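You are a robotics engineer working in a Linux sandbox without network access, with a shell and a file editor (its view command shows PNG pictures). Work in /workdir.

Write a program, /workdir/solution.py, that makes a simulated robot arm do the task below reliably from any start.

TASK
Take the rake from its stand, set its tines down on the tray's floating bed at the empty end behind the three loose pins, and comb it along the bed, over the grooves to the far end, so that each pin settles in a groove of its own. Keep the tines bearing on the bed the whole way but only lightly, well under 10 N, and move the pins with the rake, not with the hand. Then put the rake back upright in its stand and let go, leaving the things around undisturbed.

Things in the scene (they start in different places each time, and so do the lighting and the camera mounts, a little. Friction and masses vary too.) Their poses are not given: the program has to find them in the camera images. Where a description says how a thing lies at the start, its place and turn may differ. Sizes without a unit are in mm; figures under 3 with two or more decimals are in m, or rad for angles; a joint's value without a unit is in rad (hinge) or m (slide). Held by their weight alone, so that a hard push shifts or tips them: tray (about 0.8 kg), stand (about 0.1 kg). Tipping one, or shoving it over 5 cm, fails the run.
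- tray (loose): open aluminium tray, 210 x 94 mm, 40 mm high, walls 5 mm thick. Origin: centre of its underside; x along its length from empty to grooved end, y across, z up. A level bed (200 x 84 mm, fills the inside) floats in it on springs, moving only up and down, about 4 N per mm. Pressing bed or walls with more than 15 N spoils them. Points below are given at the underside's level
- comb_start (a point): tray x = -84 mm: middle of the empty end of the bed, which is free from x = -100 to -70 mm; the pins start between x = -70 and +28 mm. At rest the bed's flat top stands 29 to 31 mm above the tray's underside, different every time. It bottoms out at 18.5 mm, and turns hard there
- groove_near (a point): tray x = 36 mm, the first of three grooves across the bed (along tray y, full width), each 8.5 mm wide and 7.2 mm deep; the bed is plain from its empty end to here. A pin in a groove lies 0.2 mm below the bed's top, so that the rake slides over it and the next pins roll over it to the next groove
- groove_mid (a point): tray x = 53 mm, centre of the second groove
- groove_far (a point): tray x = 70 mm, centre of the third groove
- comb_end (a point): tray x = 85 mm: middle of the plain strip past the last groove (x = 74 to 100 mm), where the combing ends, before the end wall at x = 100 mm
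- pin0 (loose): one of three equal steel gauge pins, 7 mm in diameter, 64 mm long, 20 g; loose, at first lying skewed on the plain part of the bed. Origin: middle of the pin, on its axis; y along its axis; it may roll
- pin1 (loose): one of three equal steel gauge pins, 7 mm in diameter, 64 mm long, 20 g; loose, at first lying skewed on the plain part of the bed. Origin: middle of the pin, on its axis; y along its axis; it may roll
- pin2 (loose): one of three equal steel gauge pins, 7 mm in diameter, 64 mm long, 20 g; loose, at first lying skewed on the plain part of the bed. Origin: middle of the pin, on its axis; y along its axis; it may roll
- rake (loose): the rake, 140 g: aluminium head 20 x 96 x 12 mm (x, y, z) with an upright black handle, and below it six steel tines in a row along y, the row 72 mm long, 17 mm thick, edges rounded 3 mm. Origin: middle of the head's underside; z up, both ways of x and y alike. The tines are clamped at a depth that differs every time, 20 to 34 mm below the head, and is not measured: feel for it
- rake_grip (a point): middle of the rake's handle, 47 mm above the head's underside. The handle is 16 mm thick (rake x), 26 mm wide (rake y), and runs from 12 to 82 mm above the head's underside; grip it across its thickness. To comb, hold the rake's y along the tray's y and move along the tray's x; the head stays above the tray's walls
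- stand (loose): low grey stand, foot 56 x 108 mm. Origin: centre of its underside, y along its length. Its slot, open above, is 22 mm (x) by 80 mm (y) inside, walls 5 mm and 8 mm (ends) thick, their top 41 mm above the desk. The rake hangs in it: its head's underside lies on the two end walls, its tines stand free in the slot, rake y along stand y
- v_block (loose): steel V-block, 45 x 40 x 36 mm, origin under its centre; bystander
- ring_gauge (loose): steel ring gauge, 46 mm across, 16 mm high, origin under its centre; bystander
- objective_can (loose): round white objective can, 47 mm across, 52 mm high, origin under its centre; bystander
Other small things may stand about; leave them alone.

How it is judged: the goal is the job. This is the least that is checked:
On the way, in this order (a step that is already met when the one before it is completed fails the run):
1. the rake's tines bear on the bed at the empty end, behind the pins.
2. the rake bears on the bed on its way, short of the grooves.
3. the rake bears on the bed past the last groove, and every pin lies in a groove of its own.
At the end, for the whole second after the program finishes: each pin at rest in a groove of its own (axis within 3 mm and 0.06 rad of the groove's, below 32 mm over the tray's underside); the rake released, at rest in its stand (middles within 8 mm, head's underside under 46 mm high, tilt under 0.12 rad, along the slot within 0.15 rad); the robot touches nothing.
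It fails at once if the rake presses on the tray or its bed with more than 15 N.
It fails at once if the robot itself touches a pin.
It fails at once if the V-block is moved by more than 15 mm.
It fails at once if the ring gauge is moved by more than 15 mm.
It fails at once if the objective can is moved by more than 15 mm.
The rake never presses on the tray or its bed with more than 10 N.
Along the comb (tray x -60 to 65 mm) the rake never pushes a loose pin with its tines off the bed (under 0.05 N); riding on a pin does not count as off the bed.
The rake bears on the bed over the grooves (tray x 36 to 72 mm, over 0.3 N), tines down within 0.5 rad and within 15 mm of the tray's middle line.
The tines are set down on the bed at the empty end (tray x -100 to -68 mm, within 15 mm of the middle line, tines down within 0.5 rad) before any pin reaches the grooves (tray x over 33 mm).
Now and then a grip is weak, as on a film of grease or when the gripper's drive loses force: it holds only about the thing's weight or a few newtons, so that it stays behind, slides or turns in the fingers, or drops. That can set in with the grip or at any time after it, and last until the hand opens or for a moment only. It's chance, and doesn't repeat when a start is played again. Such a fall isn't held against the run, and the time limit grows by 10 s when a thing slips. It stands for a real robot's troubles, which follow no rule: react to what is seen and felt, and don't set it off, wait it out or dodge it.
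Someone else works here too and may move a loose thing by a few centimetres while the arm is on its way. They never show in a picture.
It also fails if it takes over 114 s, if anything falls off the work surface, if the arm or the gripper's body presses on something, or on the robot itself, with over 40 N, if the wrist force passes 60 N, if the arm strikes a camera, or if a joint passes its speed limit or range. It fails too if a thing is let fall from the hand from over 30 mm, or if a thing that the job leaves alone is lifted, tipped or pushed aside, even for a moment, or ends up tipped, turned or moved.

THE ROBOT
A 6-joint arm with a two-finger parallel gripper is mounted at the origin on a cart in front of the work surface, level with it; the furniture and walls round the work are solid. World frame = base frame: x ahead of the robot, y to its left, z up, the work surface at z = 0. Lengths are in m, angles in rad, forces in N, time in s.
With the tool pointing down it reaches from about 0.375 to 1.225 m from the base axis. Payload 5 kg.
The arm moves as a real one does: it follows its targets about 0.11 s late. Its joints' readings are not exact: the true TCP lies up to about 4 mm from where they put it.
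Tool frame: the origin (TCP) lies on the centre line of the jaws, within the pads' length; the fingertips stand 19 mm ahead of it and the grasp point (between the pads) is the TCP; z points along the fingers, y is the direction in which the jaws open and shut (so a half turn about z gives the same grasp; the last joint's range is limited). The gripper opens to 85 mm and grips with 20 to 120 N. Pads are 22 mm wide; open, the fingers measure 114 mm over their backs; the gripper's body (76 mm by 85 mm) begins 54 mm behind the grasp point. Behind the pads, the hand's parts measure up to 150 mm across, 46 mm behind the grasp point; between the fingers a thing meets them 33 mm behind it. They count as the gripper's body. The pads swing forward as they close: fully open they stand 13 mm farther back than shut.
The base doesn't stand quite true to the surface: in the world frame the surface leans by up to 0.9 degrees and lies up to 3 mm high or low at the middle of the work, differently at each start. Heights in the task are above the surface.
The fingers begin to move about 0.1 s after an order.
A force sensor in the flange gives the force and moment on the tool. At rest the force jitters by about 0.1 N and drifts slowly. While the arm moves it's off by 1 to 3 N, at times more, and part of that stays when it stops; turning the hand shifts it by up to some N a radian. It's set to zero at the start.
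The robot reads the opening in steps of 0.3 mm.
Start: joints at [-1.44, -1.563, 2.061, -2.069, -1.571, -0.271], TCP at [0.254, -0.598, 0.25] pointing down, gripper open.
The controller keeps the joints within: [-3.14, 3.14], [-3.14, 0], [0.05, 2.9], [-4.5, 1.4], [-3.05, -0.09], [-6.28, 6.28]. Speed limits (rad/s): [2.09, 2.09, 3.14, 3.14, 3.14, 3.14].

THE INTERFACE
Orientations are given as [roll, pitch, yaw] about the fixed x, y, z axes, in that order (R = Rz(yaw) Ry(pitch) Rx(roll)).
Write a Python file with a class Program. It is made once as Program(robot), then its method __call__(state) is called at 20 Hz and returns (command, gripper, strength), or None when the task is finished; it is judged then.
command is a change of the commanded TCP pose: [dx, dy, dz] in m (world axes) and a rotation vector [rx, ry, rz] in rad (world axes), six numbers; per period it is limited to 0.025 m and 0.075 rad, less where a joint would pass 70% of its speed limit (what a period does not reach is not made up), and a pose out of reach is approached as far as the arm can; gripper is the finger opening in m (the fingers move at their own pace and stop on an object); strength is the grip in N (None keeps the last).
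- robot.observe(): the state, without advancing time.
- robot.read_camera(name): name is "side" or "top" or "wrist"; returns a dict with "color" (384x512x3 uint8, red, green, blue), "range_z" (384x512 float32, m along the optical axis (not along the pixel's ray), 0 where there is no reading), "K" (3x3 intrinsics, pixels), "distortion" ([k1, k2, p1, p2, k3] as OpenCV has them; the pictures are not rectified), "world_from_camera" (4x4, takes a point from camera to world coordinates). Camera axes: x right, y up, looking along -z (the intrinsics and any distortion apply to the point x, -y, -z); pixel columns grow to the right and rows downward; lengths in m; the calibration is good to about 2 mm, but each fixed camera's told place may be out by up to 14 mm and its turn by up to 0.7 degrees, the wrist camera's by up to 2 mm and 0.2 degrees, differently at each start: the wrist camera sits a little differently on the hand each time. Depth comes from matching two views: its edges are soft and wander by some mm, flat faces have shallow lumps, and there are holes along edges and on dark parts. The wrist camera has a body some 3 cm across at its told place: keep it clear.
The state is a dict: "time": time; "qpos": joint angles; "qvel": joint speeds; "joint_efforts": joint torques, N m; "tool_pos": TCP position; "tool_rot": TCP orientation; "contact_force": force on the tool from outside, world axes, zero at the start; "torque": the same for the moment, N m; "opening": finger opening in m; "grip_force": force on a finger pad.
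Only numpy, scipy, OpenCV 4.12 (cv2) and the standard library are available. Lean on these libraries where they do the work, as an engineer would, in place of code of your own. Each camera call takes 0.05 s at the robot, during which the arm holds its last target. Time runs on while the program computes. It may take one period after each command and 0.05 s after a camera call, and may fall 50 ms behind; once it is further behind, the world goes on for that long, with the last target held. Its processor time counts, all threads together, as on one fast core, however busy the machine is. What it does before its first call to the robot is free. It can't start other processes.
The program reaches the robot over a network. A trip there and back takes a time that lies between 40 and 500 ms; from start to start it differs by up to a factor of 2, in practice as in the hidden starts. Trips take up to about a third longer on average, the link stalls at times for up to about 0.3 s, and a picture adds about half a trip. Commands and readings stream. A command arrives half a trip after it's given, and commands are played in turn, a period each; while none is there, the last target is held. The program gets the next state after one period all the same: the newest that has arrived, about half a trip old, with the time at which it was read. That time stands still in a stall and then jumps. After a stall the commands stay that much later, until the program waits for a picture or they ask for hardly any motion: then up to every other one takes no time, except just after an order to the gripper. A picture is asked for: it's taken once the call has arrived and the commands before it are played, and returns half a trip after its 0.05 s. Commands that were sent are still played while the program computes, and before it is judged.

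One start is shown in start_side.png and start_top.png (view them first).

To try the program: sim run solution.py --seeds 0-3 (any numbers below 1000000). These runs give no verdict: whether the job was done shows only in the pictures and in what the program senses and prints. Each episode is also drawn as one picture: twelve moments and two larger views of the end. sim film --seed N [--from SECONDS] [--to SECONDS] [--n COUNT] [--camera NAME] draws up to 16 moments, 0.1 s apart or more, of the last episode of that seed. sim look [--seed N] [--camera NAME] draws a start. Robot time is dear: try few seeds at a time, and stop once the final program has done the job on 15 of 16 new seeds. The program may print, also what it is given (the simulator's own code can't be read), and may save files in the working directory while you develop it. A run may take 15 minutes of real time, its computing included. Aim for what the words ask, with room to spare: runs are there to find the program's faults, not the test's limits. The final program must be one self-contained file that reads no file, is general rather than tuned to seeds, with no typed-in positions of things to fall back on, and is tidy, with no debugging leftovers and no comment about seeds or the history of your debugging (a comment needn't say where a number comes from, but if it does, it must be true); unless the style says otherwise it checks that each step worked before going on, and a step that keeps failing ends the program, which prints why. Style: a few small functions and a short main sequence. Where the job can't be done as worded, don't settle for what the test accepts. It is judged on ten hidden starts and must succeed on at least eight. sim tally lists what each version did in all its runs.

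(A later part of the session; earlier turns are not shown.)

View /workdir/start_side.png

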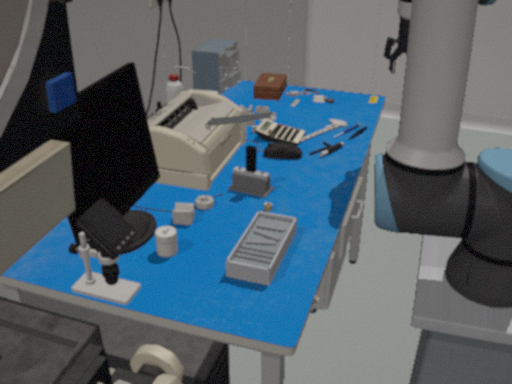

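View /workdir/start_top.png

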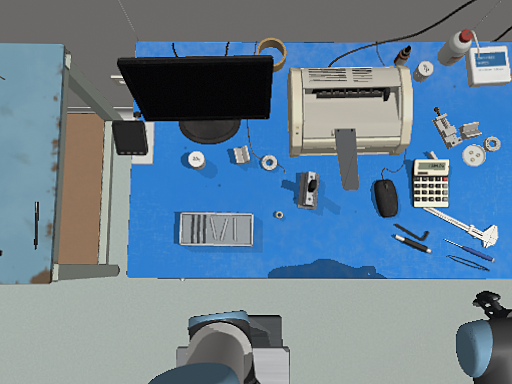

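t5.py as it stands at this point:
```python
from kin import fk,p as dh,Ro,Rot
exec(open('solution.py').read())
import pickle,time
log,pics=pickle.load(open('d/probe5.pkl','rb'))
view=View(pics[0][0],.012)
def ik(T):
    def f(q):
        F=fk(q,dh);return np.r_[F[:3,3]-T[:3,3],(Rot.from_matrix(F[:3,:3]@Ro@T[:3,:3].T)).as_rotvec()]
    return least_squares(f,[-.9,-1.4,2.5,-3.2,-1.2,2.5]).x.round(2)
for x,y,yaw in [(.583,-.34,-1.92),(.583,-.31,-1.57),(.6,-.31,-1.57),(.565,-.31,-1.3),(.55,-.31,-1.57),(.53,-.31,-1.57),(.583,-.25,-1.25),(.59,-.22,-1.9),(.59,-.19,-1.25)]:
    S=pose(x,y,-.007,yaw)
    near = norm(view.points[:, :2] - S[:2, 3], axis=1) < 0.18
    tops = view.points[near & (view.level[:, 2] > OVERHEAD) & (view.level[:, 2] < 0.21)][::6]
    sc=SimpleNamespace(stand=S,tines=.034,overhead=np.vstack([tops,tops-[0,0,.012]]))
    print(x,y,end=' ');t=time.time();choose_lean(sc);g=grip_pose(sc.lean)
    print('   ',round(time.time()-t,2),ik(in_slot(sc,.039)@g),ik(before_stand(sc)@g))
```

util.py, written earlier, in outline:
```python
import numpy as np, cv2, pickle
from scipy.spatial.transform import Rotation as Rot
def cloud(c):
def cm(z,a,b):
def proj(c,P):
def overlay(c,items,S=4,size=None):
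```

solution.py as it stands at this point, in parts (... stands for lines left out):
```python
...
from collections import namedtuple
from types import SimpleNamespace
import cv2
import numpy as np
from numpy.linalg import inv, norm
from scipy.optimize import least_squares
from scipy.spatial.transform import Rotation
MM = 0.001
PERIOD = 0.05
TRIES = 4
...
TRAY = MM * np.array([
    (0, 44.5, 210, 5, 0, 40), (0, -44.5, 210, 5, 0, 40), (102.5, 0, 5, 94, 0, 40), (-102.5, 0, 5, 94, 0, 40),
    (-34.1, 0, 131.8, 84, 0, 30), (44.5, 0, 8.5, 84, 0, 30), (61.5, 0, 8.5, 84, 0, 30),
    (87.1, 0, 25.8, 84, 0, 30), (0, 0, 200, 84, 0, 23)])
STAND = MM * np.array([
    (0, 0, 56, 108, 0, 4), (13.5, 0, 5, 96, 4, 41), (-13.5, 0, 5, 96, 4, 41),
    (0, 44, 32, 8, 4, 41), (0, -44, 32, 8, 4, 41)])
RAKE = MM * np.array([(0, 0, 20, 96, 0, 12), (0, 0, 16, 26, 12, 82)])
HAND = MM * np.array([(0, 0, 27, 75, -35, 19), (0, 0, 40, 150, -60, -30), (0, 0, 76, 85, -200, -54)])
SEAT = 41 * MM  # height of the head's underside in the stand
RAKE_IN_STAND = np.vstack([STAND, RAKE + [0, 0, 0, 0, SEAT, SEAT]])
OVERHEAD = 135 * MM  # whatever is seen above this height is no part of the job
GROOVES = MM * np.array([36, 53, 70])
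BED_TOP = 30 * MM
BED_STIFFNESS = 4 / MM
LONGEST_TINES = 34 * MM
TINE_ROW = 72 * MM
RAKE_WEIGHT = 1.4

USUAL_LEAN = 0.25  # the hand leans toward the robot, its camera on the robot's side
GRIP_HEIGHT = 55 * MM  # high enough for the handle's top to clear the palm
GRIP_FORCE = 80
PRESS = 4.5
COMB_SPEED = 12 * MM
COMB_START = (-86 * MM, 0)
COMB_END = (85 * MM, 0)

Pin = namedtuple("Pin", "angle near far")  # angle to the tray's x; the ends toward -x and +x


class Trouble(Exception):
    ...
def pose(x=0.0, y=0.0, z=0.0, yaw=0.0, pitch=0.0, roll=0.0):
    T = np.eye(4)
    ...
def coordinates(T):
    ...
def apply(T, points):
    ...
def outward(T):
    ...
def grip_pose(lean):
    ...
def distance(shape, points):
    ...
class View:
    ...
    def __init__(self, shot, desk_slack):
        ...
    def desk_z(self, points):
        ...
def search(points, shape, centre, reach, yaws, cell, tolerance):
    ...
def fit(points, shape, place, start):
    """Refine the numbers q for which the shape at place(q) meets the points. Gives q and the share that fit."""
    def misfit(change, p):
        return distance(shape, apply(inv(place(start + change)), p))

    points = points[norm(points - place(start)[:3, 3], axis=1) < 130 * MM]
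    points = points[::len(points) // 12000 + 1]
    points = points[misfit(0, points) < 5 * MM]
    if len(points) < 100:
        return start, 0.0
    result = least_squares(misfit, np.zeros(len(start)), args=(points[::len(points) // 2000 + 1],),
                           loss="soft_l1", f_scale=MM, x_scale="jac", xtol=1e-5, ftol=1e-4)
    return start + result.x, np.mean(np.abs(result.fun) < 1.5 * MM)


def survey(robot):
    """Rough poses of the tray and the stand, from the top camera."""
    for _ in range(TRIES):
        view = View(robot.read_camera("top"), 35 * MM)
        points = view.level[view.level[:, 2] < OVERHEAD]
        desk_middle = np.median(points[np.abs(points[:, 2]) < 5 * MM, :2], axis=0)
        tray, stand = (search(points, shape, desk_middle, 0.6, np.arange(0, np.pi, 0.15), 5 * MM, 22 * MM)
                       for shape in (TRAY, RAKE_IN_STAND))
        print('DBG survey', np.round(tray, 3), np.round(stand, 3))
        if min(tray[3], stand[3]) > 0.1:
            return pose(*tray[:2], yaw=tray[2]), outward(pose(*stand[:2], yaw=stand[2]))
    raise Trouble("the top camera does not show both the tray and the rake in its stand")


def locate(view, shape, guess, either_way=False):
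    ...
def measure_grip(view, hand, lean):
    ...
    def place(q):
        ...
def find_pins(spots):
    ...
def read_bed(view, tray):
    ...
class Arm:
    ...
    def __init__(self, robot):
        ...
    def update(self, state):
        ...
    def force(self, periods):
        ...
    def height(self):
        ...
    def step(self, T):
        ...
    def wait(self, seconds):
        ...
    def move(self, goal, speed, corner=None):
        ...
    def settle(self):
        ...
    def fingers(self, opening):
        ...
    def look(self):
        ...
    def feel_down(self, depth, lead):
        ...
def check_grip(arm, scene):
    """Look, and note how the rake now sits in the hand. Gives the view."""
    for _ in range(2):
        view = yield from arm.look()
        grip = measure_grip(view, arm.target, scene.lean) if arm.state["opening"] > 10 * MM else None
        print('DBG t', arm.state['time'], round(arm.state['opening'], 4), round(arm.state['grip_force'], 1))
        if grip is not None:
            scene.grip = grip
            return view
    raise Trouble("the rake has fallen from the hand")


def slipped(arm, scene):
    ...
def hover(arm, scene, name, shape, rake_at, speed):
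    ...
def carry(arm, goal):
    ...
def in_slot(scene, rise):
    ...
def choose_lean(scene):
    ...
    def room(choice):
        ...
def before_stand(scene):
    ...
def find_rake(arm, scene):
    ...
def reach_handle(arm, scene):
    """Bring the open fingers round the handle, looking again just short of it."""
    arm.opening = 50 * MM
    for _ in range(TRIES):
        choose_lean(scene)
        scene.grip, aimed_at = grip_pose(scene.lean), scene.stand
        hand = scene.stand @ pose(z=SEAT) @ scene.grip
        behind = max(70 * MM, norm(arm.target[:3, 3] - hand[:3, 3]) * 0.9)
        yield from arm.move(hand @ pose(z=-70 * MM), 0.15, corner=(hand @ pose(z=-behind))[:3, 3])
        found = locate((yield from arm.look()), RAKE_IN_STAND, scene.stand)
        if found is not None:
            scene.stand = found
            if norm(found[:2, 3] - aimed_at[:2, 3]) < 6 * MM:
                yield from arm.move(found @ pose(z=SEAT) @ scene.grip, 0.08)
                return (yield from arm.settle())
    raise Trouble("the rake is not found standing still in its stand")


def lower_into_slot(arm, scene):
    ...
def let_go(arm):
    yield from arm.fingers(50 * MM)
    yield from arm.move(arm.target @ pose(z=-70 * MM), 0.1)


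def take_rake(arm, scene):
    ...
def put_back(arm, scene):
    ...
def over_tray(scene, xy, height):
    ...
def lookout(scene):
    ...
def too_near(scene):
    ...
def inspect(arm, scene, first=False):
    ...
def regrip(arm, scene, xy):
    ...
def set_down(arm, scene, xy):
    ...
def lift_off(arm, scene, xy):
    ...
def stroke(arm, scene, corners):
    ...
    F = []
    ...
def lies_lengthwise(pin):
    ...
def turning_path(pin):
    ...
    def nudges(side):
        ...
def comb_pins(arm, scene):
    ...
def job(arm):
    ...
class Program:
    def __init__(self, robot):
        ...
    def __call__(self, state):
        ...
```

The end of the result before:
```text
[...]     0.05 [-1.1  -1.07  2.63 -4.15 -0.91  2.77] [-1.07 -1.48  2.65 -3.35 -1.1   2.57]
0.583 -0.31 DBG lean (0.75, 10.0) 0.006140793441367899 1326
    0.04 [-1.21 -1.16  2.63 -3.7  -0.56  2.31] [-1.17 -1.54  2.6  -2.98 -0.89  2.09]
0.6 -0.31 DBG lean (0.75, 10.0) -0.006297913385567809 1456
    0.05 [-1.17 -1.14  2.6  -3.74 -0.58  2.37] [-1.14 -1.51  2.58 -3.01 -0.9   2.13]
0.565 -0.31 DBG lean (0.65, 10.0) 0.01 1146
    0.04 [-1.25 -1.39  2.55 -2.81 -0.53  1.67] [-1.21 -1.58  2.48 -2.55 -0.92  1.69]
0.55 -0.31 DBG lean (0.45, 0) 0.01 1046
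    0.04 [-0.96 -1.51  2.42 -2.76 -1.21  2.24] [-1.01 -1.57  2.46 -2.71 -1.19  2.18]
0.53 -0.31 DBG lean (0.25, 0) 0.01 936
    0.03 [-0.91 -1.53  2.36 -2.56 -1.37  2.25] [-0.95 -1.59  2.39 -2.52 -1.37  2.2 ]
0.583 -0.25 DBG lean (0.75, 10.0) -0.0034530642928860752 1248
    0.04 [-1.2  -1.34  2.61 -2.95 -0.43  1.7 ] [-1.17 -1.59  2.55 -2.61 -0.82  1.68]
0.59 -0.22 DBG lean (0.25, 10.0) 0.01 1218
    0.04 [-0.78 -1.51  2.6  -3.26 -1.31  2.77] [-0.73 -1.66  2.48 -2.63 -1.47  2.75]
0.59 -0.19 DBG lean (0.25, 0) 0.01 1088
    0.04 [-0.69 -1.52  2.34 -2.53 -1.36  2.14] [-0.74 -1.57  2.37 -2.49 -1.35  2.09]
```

```bash
cd /workdir; cat > t6.py <<'E'
exec(open('solution.py').read())
import pickle
log,pics=pickle.load(open('d/r_75833.pkl','rb'))
for i in (2,4):
    p,s=pics[i];v=View(p,.012);P=apply(inv(pose(*s['tool_pos'],*s['tool_rot'][::-1])),v.points)*1000
    P=P[(norm(P,axis=1)<110)&(P[:,2]<20)]
    print(s['opening'])
    for z in range(10,-70,-10):
        Q=P[(P[:,2]>z)&(P[:,2]<z+10)]
        print(z,[int(np.percentile(Q[(Q[:,1]>y)&(Q[:,1]<y+10),0],97)) if ((Q[:,1]>y)&(Q[:,1]<y+10)).sum()>5 else None for y in range(0,90,10)])
E
python3 t6.py
```

```text
0.050048
10 [None, None, None, None, None, None, None, None, None]
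0 [None, None, 12, 13, None, None, None, None, None]
-10 [None, None, 12, 12, None, None, None, None, None]
-20 [None, None, 13, 13, None, None, None, None, None]
-30 [None, None, 13, 15, 9, None, None, None, None]
-40 [None, None, 14, 15, 14, 15, None, None, None]
-50 [None, None, 18, 14, 13, 14, None, None, None]
-60 [12, 19, 19, 18, 14, 14, 14, None, None]
0.01496
10 [18, 12, None, None, None, None, None, None, None]
0 [16, 13, 8, None, None, None, None, None, None]
-10 [13, 13, 8, None, None, None, None, None, None]
-20 [12, 12, 9, None, None, None, None, None, None]
-30 [9, 15, 13, None, None, None, None, None, None]
-40 [None, 14, 13, 15, 14, None, None, None, None]
-50 [None, 18, 18, 14, 14, None, None, None, None]
-60 [18, 19, 19, 13, 14, 14, None, None, None]
```

```bash
cd /workdir; python3 - <<'E'
s=open('solution.py').read()
s=s.replace("HAND = MM * np.array([(0, 0, 27, 75, -35, 19), (0, 0, 40, 150, -60, -30), (0, 0, 76, 85, -200, -54)])",
"""HAND = MM * np.array([  # in the tool frame, half open
    (0, 0, 27, 72, -35, 19), (0, 0, 30, 124, -75, -28), (0, 0, 39, 70, -60, -40), (0, 0, 76, 85, -200, -54)])""")
s=s.replace("arm.opening = 50 * MM","arm.opening = HALF_OPEN").replace("arm.fingers(50 * MM)","arm.fingers(HALF_OPEN)").replace("GRIP_FORCE = 80\n","GRIP_FORCE = 80\nHALF_OPEN = 44 * MM\n")
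open('solution.py','w').write(s)
E
python3 t5.py | grep lean; cat solution.py wrap.txt > dev.py; sim run dev.py --seeds 5,16,12,14 | grep -v "DBG t "
```

```text
0.583 -0.34 DBG lean (0.75, 10.0) -0.004045766289882145 1342
0.583 -0.31 DBG lean (0.75, 10.0) 0.006140793441367899 1326
0.6 -0.31 DBG lean (0.75, 10.0) -0.006297913385567809 1456
0.565 -0.31 DBG lean (0.65, 10.0) 0.01 1146
0.55 -0.31 DBG lean (0.45, 0) 0.01 1046
0.53 -0.31 DBG lean (0.25, 0) 0.01 936
0.583 -0.25 DBG lean (0.75, 10.0) -0.0034530642928860752 1248
0.59 -0.22 DBG lean (0.35, 0) 0.01 1218
0.59 -0.19 DBG lean (0.25, 0) 0.01 1088
seed 5: ran (63.35 s, 1.93 s of it while the program computed)
  peaks (forces smoothed over 0.04 s; joint_speed as a share of its limit): {'wrist_N': 3.77, 'joint_speed': 0.56}
  printed:
    DBG survey [0.538 0.03  1.35  0.599] [ 0.578 -0.345  1.2    0.294]
    DBG locate 7 0.52 [583.4, -338.4, 0.2, -1913.1] [0.91]
    DBG lean (0.75, 10.0) -0.004232178496187809 1794
    DBG locate 7 0.51 [584.0, -341.0, -0.1, -1917.9] [0.95]
    DBG grip [-0.2, 0.3, 0.2, -7.7] 0.88 186 297
    DBG grip [-0.4, 0.4, 0.1, -7.1] 0.88 199 287
    DBG locate 9 0.49 [535.8, 36.6, 0.0, 1416.4] [0.95, 0.79]
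    DBG bed [(-77, [2.0, 35.0], [16.0, -27.0]), (79, [-29.0, -28.0], [-17.0, 35.0]), (72, [-65.0, -32.0], [-44.0, 30.0])] [-7.2, -6.6, -6.6]
    DBG grip [-0.2, 0.3, 0.2, -6.7] 0.88 174 298
    DBG locate 9 0.34 [536.6, 36.2, -0.0, 1420.3] [0.96]
    DBG touch 26.1417 0.02273953740539228
    DBG stroke 41.45 [-0.8 -2.   3.4] [-0.1 -1.   4.1] [0.6 0.7 4.9]
    DBG grip [-0.1, 0.4, 0.2, -11.7] 0.88 177 293
    DBG grip [-0.4, 0.5, 0.1, -12.9] 0.89 199 290
    DBG locate 9 0.45 [535.6, 36.9, -0.1, 1416.1] [0.94]
    DBG bed [] [-0.5, -0.7, -0.9]
    DBG grip [-0.3, 0.3, 0.1, -12.1] 0.88 215 295
    DBG locate 5 0.27 [584.0, -340.9, -0.5, -1930.6] [0.99]
    DBG grip [-0.4, 0.4, 0.1, -13.1] 0.88 175 298
    DBG locate 5 0.29 [585.0, -339.9, 0.5, -1911.2] [0.98]
    DBG seated [-1.2 -0.2 40.3] 0.8064085447263017
    done: three pins in their grooves, the rake back in its stand
    d/r_23104.pkl
seed 16: ran (82.63 s, 2.88 s of it while the program computed)
  peaks (forces smoothed over 0.04 s; joint_speed as a share of its limit): {'wrist_N': 3.87, 'joint_speed': 0.44}
  printed:
    DBG survey [0.569 0.068 1.5   0.62 ] [ 0.544 -0.357  1.35   0.337]
    DBG locate 7 0.53 [557.7, -341.5, 0.1, -1741.8] [0.94]
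    DBG lean (0.55, 10.0) 0.01 706
    DBG locate 7 0.52 [557.0, -344.0, 0.1, -1745.8] [0.98]
    DBG grip [0.7, -0.2, 0.0, 0.5] 0.87 216 292
    DBG grip [0.5, -0.1, -0.1, -0.3] 0.86 231 299
    DBG locate 9 0.51 [577.0, 85.3, -0.1, 1461.3] [0.94, 0.82]
    DBG bed [(-82, [-27.0, 34.0], [-18.0, -30.0]), (-75, [-60.0, 28.0], [-44.0, -36.0]), (-23, [16.0, 0.0], [75.0, -25.0])] [-6.3, -5.7, -5.6]
    DBG grip [0.6, -0.1, -0.2, -0.8] 0.88 219 296
    DBG locate 9 0.42 [576.4, 85.4, -0.2, 1464.0] [0.96]
    DBG touch 20.7 0.03250274642537515
    DBG grip [0.6, -0.1, -0.1, 2.3] 0.86 208 287
    DBG grip [0.6, -0.1, -0.2, -0.6] 0.88 222 298
    DBG locate 9 0.36 [575.2, 84.2, -0.1, 1464.0] [0.94]
    DBG touch 28.775 0.03269016090415955
    DBG stroke 37.475 [-1.5 -1.   3.1] [-0.2  0.7  3.7] [0.9 1.7 4.3]
    DBG grip [0.6, -0.1, -0.1, -1.0] 0.88 209 289
    DBG grip [0.5, -0.0, -0.1, 1.8] 0.87 231 295
    DBG locate 9 0.53 [576.7, 85.2, -0.1, 1461.6] [0.95]
    DBG bed [(-82, [-27.0, 34.0], [-18.0, -31.0]), (-70, [-13.0, 29.0], [9.0, -31.0]), (-76, [-60.0, 27.0], [-45.0, -35.0])] [-7.0, -7.1, -6.5]
    DBG grip [0.6, -0.1, -0.1, 1.4] 0.87 220 298
    DBG locate 9 0.45 [576.5, 85.2, -0.2, 1463.9] [0.96]
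    DBG touch 47.0333 0.032523011804561575
    DBG stroke 62.325 [-0.6 -1.8  2.8] [-0.1 -1.1  3.3] [0.6 0.6 4.3]
    DBG grip [0.6, -0.2, -0.1, -1.8] 0.87 210 296
    DBG grip [0.4, -0.1, -0.1, -2.3] 0.86 232 286
    DBG locate 9 0.44 [576.8, 85.6, -0.2, 1461.4] [0.92]
    DBG bed [] [-0.5, -0.7, -1.0]
    DBG grip [0.5, -0.2, -0.1, -2.5] 0.86 222 295
    DBG locate 5 0.19 [556.9, -344.9, 0.0, -1758.8] [1.0]
    DBG grip [0.6, -0.1, -0.1, -2.3] 0.87 208 292
    DBG locate 5 0.4 [556.7, -343.5, 0.0, -1743.0] [1.0]
    DBG seated [-1.  -0.4 41.5] 0.8192918192918193
    done: three pins in their grooves, the rake back in its stand
    d/r_66773.pkl
seed 12: ran (90.43 s, 2.76 s of it while the program computed)
  peaks (forces smoothed over 0.04 s; joint_speed as a share of its limit): {'wrist_N': 3.31, 'joint_speed': 0.44}
  printed:
    DBG survey [0.59  0.118 1.35  0.61 ] [ 0.49  -0.252  1.35   0.554]
    DBG locate 7 0.52 [489.0, -257.6, 0.1, -1820.5] [0.94]
    DBG lean (0.25, 0) 0.01 582
    DBG locate 7 0.58 [488.8, -258.7, -0.0, -1820.3] [0.97]
    DBG grip [0.6, -0.5, 0.0, 14.2] 0.84 215 291
    DBG grip [0.5, -0.4, -0.1, 12.0] 0.85 240 294
    DBG locate 9 0.4 [582.9, 111.8, 1.0, 1341.9] [0.94, 0.82]
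    DBG bed [(5, [10.0, 5.0], [74.0, 11.0]), (-88, [-22.0, 34.0], [-20.0, -28.0]), (74, [-61.0, -31.0], [-45.0, 29.0])] [-6.4, -6.2, -5.9]
    DBG grip [0.4, -0.6, -0.1, 13.2] 0.84 205 285
    DBG locate 9 0.38 [583.1, 111.7, 0.9, 1343.0] [0.95]
    DBG touch 20.9167 0.033660396193431835
    DBG grip [0.4, -0.4, -0.0, 12.2] 0.84 216 285
    DBG grip [0.5, -0.4, -0.1, 11.8] 0.84 218 290
    DBG locate 9 0.37 [581.4, 110.7, 1.1, 1342.2] [0.95]
    DBG touch 30.0667 0.03295608833264127
    DBG stroke 44.375 [-1.1 -1.3  2.6] [0.  0.3 3.4] [1.2 1.7 4.2]
    DBG grip [0.4, -0.4, -0.1, 11.4] 0.84 201 283
    DBG grip [0.6, -0.4, -0.2, 11.4] 0.85 224 286
    DBG locate 9 0.48 [583.1, 111.9, 1.0, 1342.9] [0.94]
    DBG bed [(-58, [-27.0, 36.0], [8.0, -19.0]), (75, [-61.0, -32.0], [-45.0, 29.0]), (-88, [-34.0, 34.0], [-31.0, -29.0])] [-7.1, -6.6, -6.5]
    DBG grip [0.7, -0.5, 0.0, 13.9] 0.85 213 286
    DBG locate 9 0.41 [583.1, 111.8, 1.0, 1342.8] [0.95]
    DBG touch 54.0667 0.03384287963028865
    DBG stroke 69.375 [-0.8 -1.5  2.7] [-0.3 -0.9  3.3] [0.4 0.5 4. ]
    DBG grip [0.5, -0.4, -0.1, 15.4] 0.85 207 294
    DBG grip [0.6, -0.4, -0.2, 16.3] 0.85 235 295
    DBG locate 9 0.38 [582.2, 108.2, 0.9, 1343.2] [0.87]
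    DBG bed [] [-1.4, -1.1, -0.9]
    DBG grip [0.3, -0.4, -0.1, 16.5] 0.85 230 295
    DBG locate 5 0.31 [489.1, -259.1, -0.1, -1826.2] [0.99]
    DBG grip [0.4, -0.4, 0.1, 20.6] 0.83 220 297
    DBG locate 5 0.41 [489.2, -258.6, -0.0, -1822.5] [0.99]
    DBG seated [-0.8 -0.3 40.8] 0.7885514018691588
    done: three pins in their grooves, the rake back in its stand
    d/r_35481.pkl
seed 14: ran (87.93 s, 2.94 s of it while the program computed)
  peaks (forces smoothed over 0.04 s; joint_speed as a share of its limit): {'wrist_N': 4.42, 'joint_speed': 0.42}
  printed:
    DBG survey [0.569 0.086 1.8   0.604] [ 0.504 -0.344  1.35   0.317]
    DBG locate 7 0.55 [500.1, -352.0, 0.1, -1727.9] [0.93]
    DBG lean (0.25, 0) 0.01 364
    DBG locate 7 0.57 [500.3, -352.9, 0.0, -1735.9] [0.97]
    DBG grip [0.1, -0.3, -0.2, 5.1] 0.86 212 283
    DBG grip [0.0, -0.2, 0.0, 7.5] 0.85 228 282
    DBG locate 9 0.45 [568.9, 81.0, -0.0, -4462.4] [0.94, 0.81]
    DBG bed [(-18, [13.0, 19.0], [75.0, -2.0]), (-81, [-57.0, 31.0], [-46.0, -32.0]), (72, [-32.0, -30.0], [-15.0, 22.0])] [-6.7, -6.6, -5.8]
    DBG grip [-0.1, -0.2, -0.1, 6.8] 0.85 222 288
    DBG locate 9 0.46 [569.0, 80.9, -0.1, -4462.5] [0.95]
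    DBG touch 22.8583 0.022339090641625592
    DBG grip [-0.1, -0.2, -0.0, 7.6] 0.87 230 299
    DBG grip [-0.1, -0.2, -0.0, 8.4] 0.85 218 295
    DBG locate 9 0.39 [567.5, 79.9, -0.1, -4463.8] [0.94]
    DBG touch 31.0083 0.02212220853254291
    DBG stroke 44.1083 [-1.5 -1.2  2.7] [-0.2  0.6  3.6] [1.6 1.9 4.3]
    DBG grip [-0.0, -0.2, 0.6, 11.5] 0.85 209 284
    DBG grip [-0.0, -0.1, 0.5, 10.9] 0.86 232 295
    DBG locate 9 0.53 [569.1, 80.9, -0.0, -4462.7] [0.94]
    DBG bed [(72, [-43.0, -29.0], [-23.0, 34.0]), (-82, [-57.0, 32.0], [-48.0, -31.0]), (-67, [-17.0, 28.0], [8.0, -33.0])] [-7.1, -6.7, -5.9]
    DBG grip [-0.0, -0.2, 0.4, 9.7] 0.86 223 291
    DBG locate 9 0.48 [569.1, 80.8, -0.1, -4462.8] [0.95]
    DBG touch 52.8917 0.022373460859421913
    DBG stroke 68.2 [-1.  -1.9  2.5] [ 0.1 -1.3  3.3] [0.6 0.1 4.2]
    DBG grip [-0.0, -0.2, 0.5, 11.1] 0.85 216 293
    DBG grip [0.0, -0.2, 0.5, 9.0] 0.86 227 296
    DBG locate 9 0.47 [568.9, 81.4, -0.1, -4463.3] [0.92]
    DBG bed [] [-0.7, -0.5, -0.8]
    DBG grip [0.0, -0.2, 0.5, 12.8] 0.86 235 289
    DBG locate 5 0.31 [500.5, -353.5, -0.1, -1739.1] [0.97]
    DBG grip [0.0, -0.2, 0.5, 10.1] 0.86 215 290
    DBG locate 5 0.41 [500.5, -353.1, -0.0, -1741.6] [0.99]
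    DBG seated [-1.   0.3 40.9] 0.7967914438502673
    done: three pins in their grooves, the rake back in its stand
    d/r_86568.pkl
seed 5 drawn, picture: /workdir/pics/film_17_5.png
seed 12 drawn, picture: /workdir/pics/film_17_12.png
seed 14 drawn, picture: /workdir/pics/film_17_14.png
seed 16 drawn, picture: /workdir/pics/film_17_16.png
4 run
```

```bash
cd /workdir; cat > t7.py <<'E'
from util import overlay,sheet,pickle
exec(open('solution.py').read())
log,pics=pickle.load(open('d/r_35481.pkl','rb'))
ims=[]
def tilt(v,T):
    S=np.eye(4);S[2,:2]=v.plane[:2];S[2,3]=-v.plane[:2]@T[:2,3];return S@T
for i in (4,5,7,12):
    v=View(pics[i][0],.012);T=locate(v,TRAY,pose(.583,.112,0,1.34));print(v.plane);ims.append(overlay(pics[i][0],[(TRAY,tilt(v,T))],3,(1000,520)))
for i in (13,14):
    p,s=pics[i];v=View(p,.012);T=locate(v,STAND,pose(.489,-.258,0,-1.82));h=pose(*s['tool_pos'],*s['tool_rot'][::-1]);g=measure_grip(v,h,.25);ims.append(overlay(p,[(STAND,tilt(v,T)),(RAKE[:1],h@inv(g))],3,(1000,520)))
sheet(ims,2)
E
python3 t7.py
```

View /workdir/m.png

```text
DBG locate 9 0.4 [582.9, 111.8, 1.0, 1342.4] [0.95]
[ 0.0055 -0.0028 -0.0019]
DBG locate 9 0.37 [583.1, 111.6, 1.0, 1342.6] [0.95]
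[ 0.0047 -0.0028 -0.0015]
DBG locate 9 0.37 [581.4, 110.7, 1.1, 1342.2] [0.95]
[ 0.0033 -0.0047 -0.0009]
DBG locate 9 0.39 [583.2, 112.5, 0.9, 1343.0] [0.92]
[ 0.0055 -0.0025 -0.0019]
DBG locate 5 0.31 [489.1, -259.1, -0.1, -1827.1] [0.99]
DBG grip [0.4, -0.3, 0.0, 17.0] 0.85 230 295
DBG locate 5 0.43 [489.2, -258.6, -0.0, -1822.4] [0.99]
DBG grip [0.4, -0.3, 0.1, 20.6] 0.83 218 297
```

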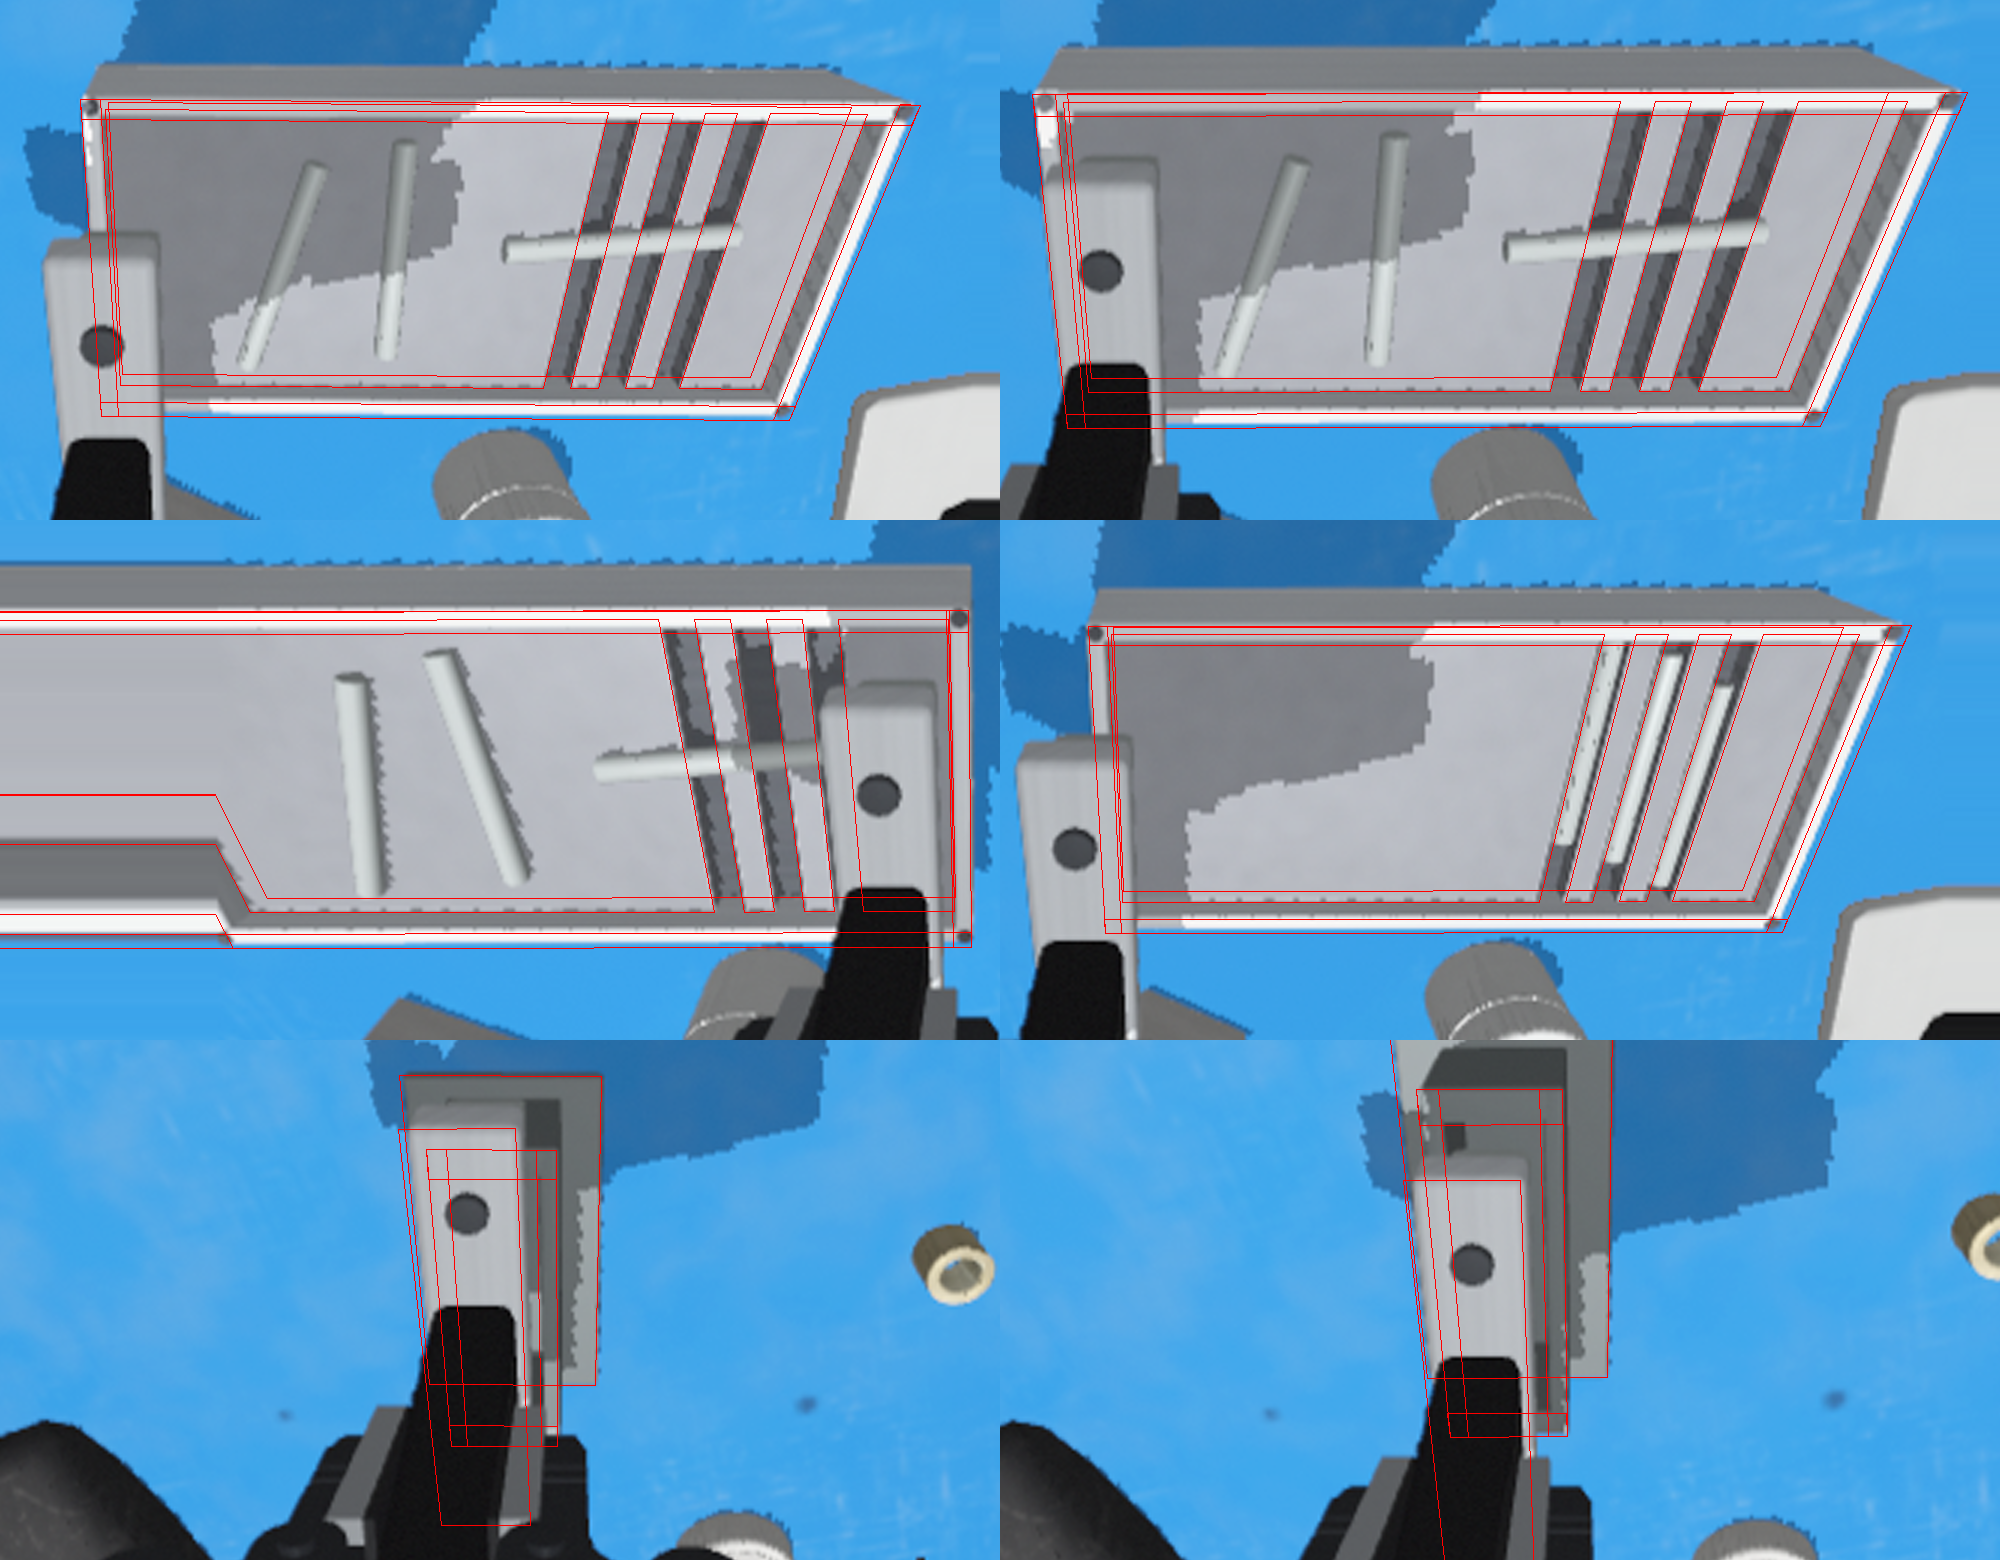

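```bash
cd /workdir; python3 - <<'E'
s=open('solution.py').read()
a=s.index("    points = points[misfit(0, points)");b=s.index("def survey")
s=s[:a]+'''    for _ in range(2):
        close = points[misfit(0, points) < 5 * MM]
        if len(close) < 100:
            return start, 0.0
        result = least_squares(misfit, np.zeros(len(start)), args=(close[::len(close) // 2000 + 1],),
                               loss="soft_l1", f_scale=MM, x_scale="jac", xtol=1e-5, ftol=1e-4)
        start = start + result.x
    return start, np.mean(np.abs(result.fun) < 1.5 * MM)


'''+s[b:]
open('solution.py','w').write(s)
E
cat > t8.py <<'E'
exec(open('solution.py').read())
import pickle
log,pics=pickle.load(open('d/r_35481.pkl','rb'))
v=View(pics[12][0],.012)
for dx in (0,.0003,.0007,.0012,.0018):
  for y in (1.3428,1.32): locate(v,TRAY,pose(.5831+dx,.1118-dx,0,y))
E
python3 t8.py
(cat solution.py; echo "too_near=lambda s: True"; cat wrap.txt) > dev.py; sim run dev.py --seeds 5 | grep -v "DBG t "
cat solution.py wrap.txt > dev.py; sim run dev.py --seeds 100-105 > o1.txt; grep -v -E "DBG (t |grip|locate)" o1.txt
```

```text
DBG locate 9 0.39 [582.2, 108.1, 0.9, 1343.3] [0.87]
DBG locate 9 0.37 [583.2, 112.5, 0.9, 1343.0] [0.92]
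DBG locate 9 0.41 [583.2, 112.5, 0.9, 1342.8] [0.92]
DBG locate 9 0.38 [583.2, 112.5, 0.9, 1342.8] [0.92]
DBG locate 9 0.42 [583.2, 112.5, 0.9, 1342.8] [0.92]
DBG locate 9 0.38 [583.2, 112.5, 0.9, 1343.0] [0.92]
DBG locate 9 0.41 [583.2, 112.5, 0.9, 1342.9] [0.92]
DBG locate 9 0.38 [583.2, 112.5, 0.9, 1342.8] [0.92]
DBG locate 9 0.4 [583.2, 112.5, 0.9, 1342.8] [0.92]
DBG locate 9 0.37 [583.2, 112.5, 0.9, 1342.8] [0.92]
seed 5: ran (72.03 s, 2.36 s of it while the program computed)
  peaks (forces smoothed over 0.04 s; joint_speed as a share of its limit): {'wrist_N': 4.07, 'joint_speed': 0.53}
  printed:
    DBG survey [0.538 0.03  1.35  0.599] [ 0.578 -0.345  1.2    0.294]
    DBG locate 7 0.5 [583.2, -338.6, 0.2, -1915.4] [0.92]
    DBG lean (0.75, 10.0) -0.0042755045294562075 1836
    DBG locate 7 0.5 [584.0, -341.0, -0.1, -1926.3] [0.96]
    DBG grip [-0.6, 0.4, -0.1, -10.0] 0.9 191 299
    DBG grip [-0.4, 0.5, -0.0, -7.3] 0.89 218 296
    DBG locate 9 0.49 [535.8, 36.6, 0.0, 1417.4] [0.93, 0.8]
    DBG bed [(79, [-29.0, -28.0], [-17.0, 35.0]), (-76, [1.0, 35.0], [16.0, -27.0]), (72, [-64.0, -32.0], [-44.0, 30.0])] [-7.1, -6.9, -6.2]
    DBG grip [-0.4, 0.6, -0.0, -8.6] 0.9 185 294
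    DBG locate 9 0.27 [537.8, 32.7, -0.2, 1416.0] [0.95]
    DBG grip [-0.4, 0.5, 0.1, -6.4] 0.89 184 298
    DBG locate 9 0.25 [537.8, 32.6, -0.2, 1416.5] [0.95]
    DBG touch 31.2917 0.023951191762347133
    DBG stroke 46.5667 [-0.7 -1.9  3.4] [-0.1 -1.2  4.4] [0.5 0.5 5.3]
    DBG grip [-0.4, 0.6, 0.1, -0.7] 0.89 177 291
    DBG grip [-0.4, 0.6, 0.2, 0.7] 0.88 207 293
    DBG locate 9 0.38 [539.0, 33.9, -0.1, 1416.3] [0.91]
    DBG bed [] [-0.7, -0.6, -0.8]
    DBG grip [-0.3, 0.4, 0.0, -2.2] 0.89 200 286
    DBG locate 5 0.26 [584.2, -340.5, -0.2, -1919.5] [0.99]
    DBG grip [-0.3, 0.4, 0.1, -0.3] 0.89 175 290
    DBG locate 5 0.3 [584.9, -339.9, 0.5, -1913.8] [0.99]
    DBG seated [-1.7 -0.2 40.3] 0.7997311827956989
    done: three pins in their grooves, the rake back in its stand
    d/r_23104.pkl
seed 5 drawn, picture: /workdir/pics/film_18_5.png
1 run
seed 100: ran (82.61 s, 3.19 s of it while the program computed)
  peaks (forces smoothed over 0.04 s; joint_speed as a share of its limit): {'wrist_N': 4.66, 'joint_speed': 0.45}
  printed:
    DBG survey [ 0.491 -0.052  1.2    0.622] [ 0.526 -0.252  1.5    0.469]
    DBG lean (0.25, 0) 0.01 846
    DBG bed [(-8, [10.0, 8.0], [73.0, -0.0]), (81, [-27.0, -35.0], [-17.0, 29.0]), (-73, [-61.0, 31.0], [-42.0, -31.0])] [-6.6, -5.6, -4.9]
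    DBG touch 19.8333 0.02734997567187332
    DBG touch 27.7083 0.027995816997726727
    DBG stroke 40.55 [-1.2 -1.5  3. ] [-0.   0.3  3.7] [1.3 1.6 4.4]
    DBG bed [(-59, [-26.0, 37.0], [7.0, -18.0]), (-73, [-63.0, 31.0], [-45.0, -32.0]), (83, [-39.0, -32.0], [-31.0, 31.0])] [-6.9, -6.9, -6.6]
    DBG touch 49.475 0.027501789164327044
    DBG stroke 64.75 [-0.9 -2.   2.4] [-0.4 -1.1  3.5] [0.1 0.6 4.1]
    DBG bed [] [-0.8, -0.6, -0.8]
    DBG seated [-1.4  0.5 41.1] 0.796895213454075
    done: three pins in their grooves, the rake back in its stand
    d/r_98161.pkl
seed 101: ran (54.89 s, 2.03 s of it while the program computed)
  peaks (forces smoothed over 0.04 s; joint_speed as a share of its limit): {'wrist_N': 3.47, 'joint_speed': 0.45}
  printed:
    DBG survey [0.602 0.064 1.65  0.627] [ 0.497 -0.226  1.5    0.51 ]
    DBG lean (0.25, 0) 0.01 566
    DBG bed [(-87, [7.0, 28.0], [11.0, -36.0]), (85, [-56.0, -29.0], [-50.0, 36.0]), (-82, [-25.0, 30.0], [-17.0, -34.0])] [-7.0, -6.6, -6.1]
    DBG touch 19.9417 0.032910004850898913
    DBG stroke 35.2667 [-0.8 -1.7  2.5] [ 0.  -1.1  3.1] [0.6 0.4 4.1]
    DBG bed [] [-0.6, -0.6, -0.9]
    DBG seated [-1.4 -0.5 40.6] 0.7769784172661871
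    done: three pins in their grooves, the rake back in its stand
    d/r_30606.pkl
seed 102: ran (61.55 s, 1.98 s of it while the program computed)
  peaks (forces smoothed over 0.04 s; joint_speed as a share of its limit): {'wrist_N': 3.69, 'joint_speed': 0.41}
  printed:
    DBG survey [0.441 0.148 1.5   0.579] [ 0.476 -0.377  1.8    0.449]
    DBG lean (0.25, 0) 0.01 284
    DBG bed [(-70, [-1.0, 31.0], [21.0, -30.0]), (84, [-24.0, -34.0], [-17.0, 29.0]), (-87, [-53.0, 32.0], [-50.0, -33.0])] [-7.0, -6.7, -6.7]
    DBG touch 24.8167 0.022127024348095277
    DBG stroke 40.1 [-0.8 -2.1  2.9] [-0.3 -1.3  3.9] [0.3 0.2 4.6]
    DBG bed [] [-0.5, -0.6, -0.6]
    DBG seated [-1.7  0.2 41.1] 0.7864806866952789
    done: three pins in their grooves, the rake back in its stand
    d/r_68147.pkl
seed 103: ran (56.19 s, 2.12 s of it while the program computed)
  peaks (forces smoothed over 0.04 s; joint_speed as a share of its limit): {'wrist_N': 3.5, 'joint_speed': 0.41}
  printed:
    DBG survey [0.541 0.135 1.8   0.633] [ 0.456 -0.34   1.65   0.434]
    DBG lean (0.25, 0) 0.01 282
    DBG bed [(74, [0.0, -26.0], [17.0, 35.0]), (-81, [-26.0, 31.0], [-16.0, -32.0]), (-83, [-55.0, 29.0], [-48.0, -34.0])] [-7.1, -6.8, -6.9]
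    DBG touch 21.3583 0.028616133556791608
    DBG stroke 36.6417 [-0.6 -1.6  2.9] [ 0.1 -1.   3.4] [0.7 0.  4. ]
    DBG bed [] [-1.0, -0.8, -0.5]
    DBG seated [-1.1 -0.2 40.8] 0.8237179487179487
    done: three pins in their grooves, the rake back in its stand
    d/r_44429.pkl
seed 104: ran (54.37 s, 2.4 s of it while the program computed)
  peaks (forces smoothed over 0.04 s; joint_speed as a share of its limit): {'wrist_N': 3.81, 'joint_speed': 0.41}
  printed:
    DBG survey [0.54  0.075 1.35  0.608] [ 0.45  -0.375  1.65   0.581]
    DBG lean (0.25, 0) 0.01 174
    DBG bed [(-89, [9.0, 33.0], [10.0, -33.0]), (-87, [-23.0, 32.0], [-19.0, -34.0]), (88, [-54.0, -34.0], [-51.0, 37.0])] [-6.7, -6.6, -6.1]
    DBG touch 20.2833 0.03118665984196859
    DBG stroke 35.575 [-0.7 -1.8  3.1] [-0.2 -1.1  3.8] [0.5 0.3 4.4]
    DBG bed [] [-0.6, -0.6, -0.5]
    DBG seated [-1.7  0.5 41.1] 0.7859872611464969
    done: three pins in their grooves, the rake back in its stand
    d/r_8519.pkl
seed 105: ran (51.83 s, 1.99 s of it while the program computed)
  peaks (forces smoothed over 0.04 s; joint_speed as a share of its limit): {'wrist_N': 4.17, 'joint_speed': 0.46}
  printed:
    DBG survey [0.483 0.054 1.5   0.606] [ 0.513 -0.211  1.8    0.522]
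    DBG lean (0.25, 0) 0.01 230
    DBG bed [(-89, [8.0, 30.0], [9.0, -34.0]), (-81, [-26.0, 30.0], [-16.0, -34.0]), (-89, [-53.0, 29.0], [-52.0, -35.0])] [-7.3, -7.1, -7.2]
    DBG touch 18.7583 0.028656579004873534
    DBG stroke 34.0667 [-0.7 -1.8  2.9] [-0.  -1.1  3.5] [0.5 0.8 4.1]
    DBG bed [] [-0.5, -0.6, -0.5]
    DBG seated [-1.5  0.5 41.1] 0.7841409691629956
    done: three pins in their grooves, the rake back in its stand
    d/r_44670.pkl
seed 100 drawn, picture: /workdir/pics/film_24_100.png
seed 101 drawn, picture: /workdir/pics/film_24_101.png
seed 102 drawn, picture: /workdir/pics/film_24_102.png
seed 103 drawn, picture: /workdir/pics/film_24_103.png
seed 104 drawn, picture: /workdir/pics/film_24_104.png
seed 105 drawn, picture: /workdir/pics/film_24_105.png
6 run
```

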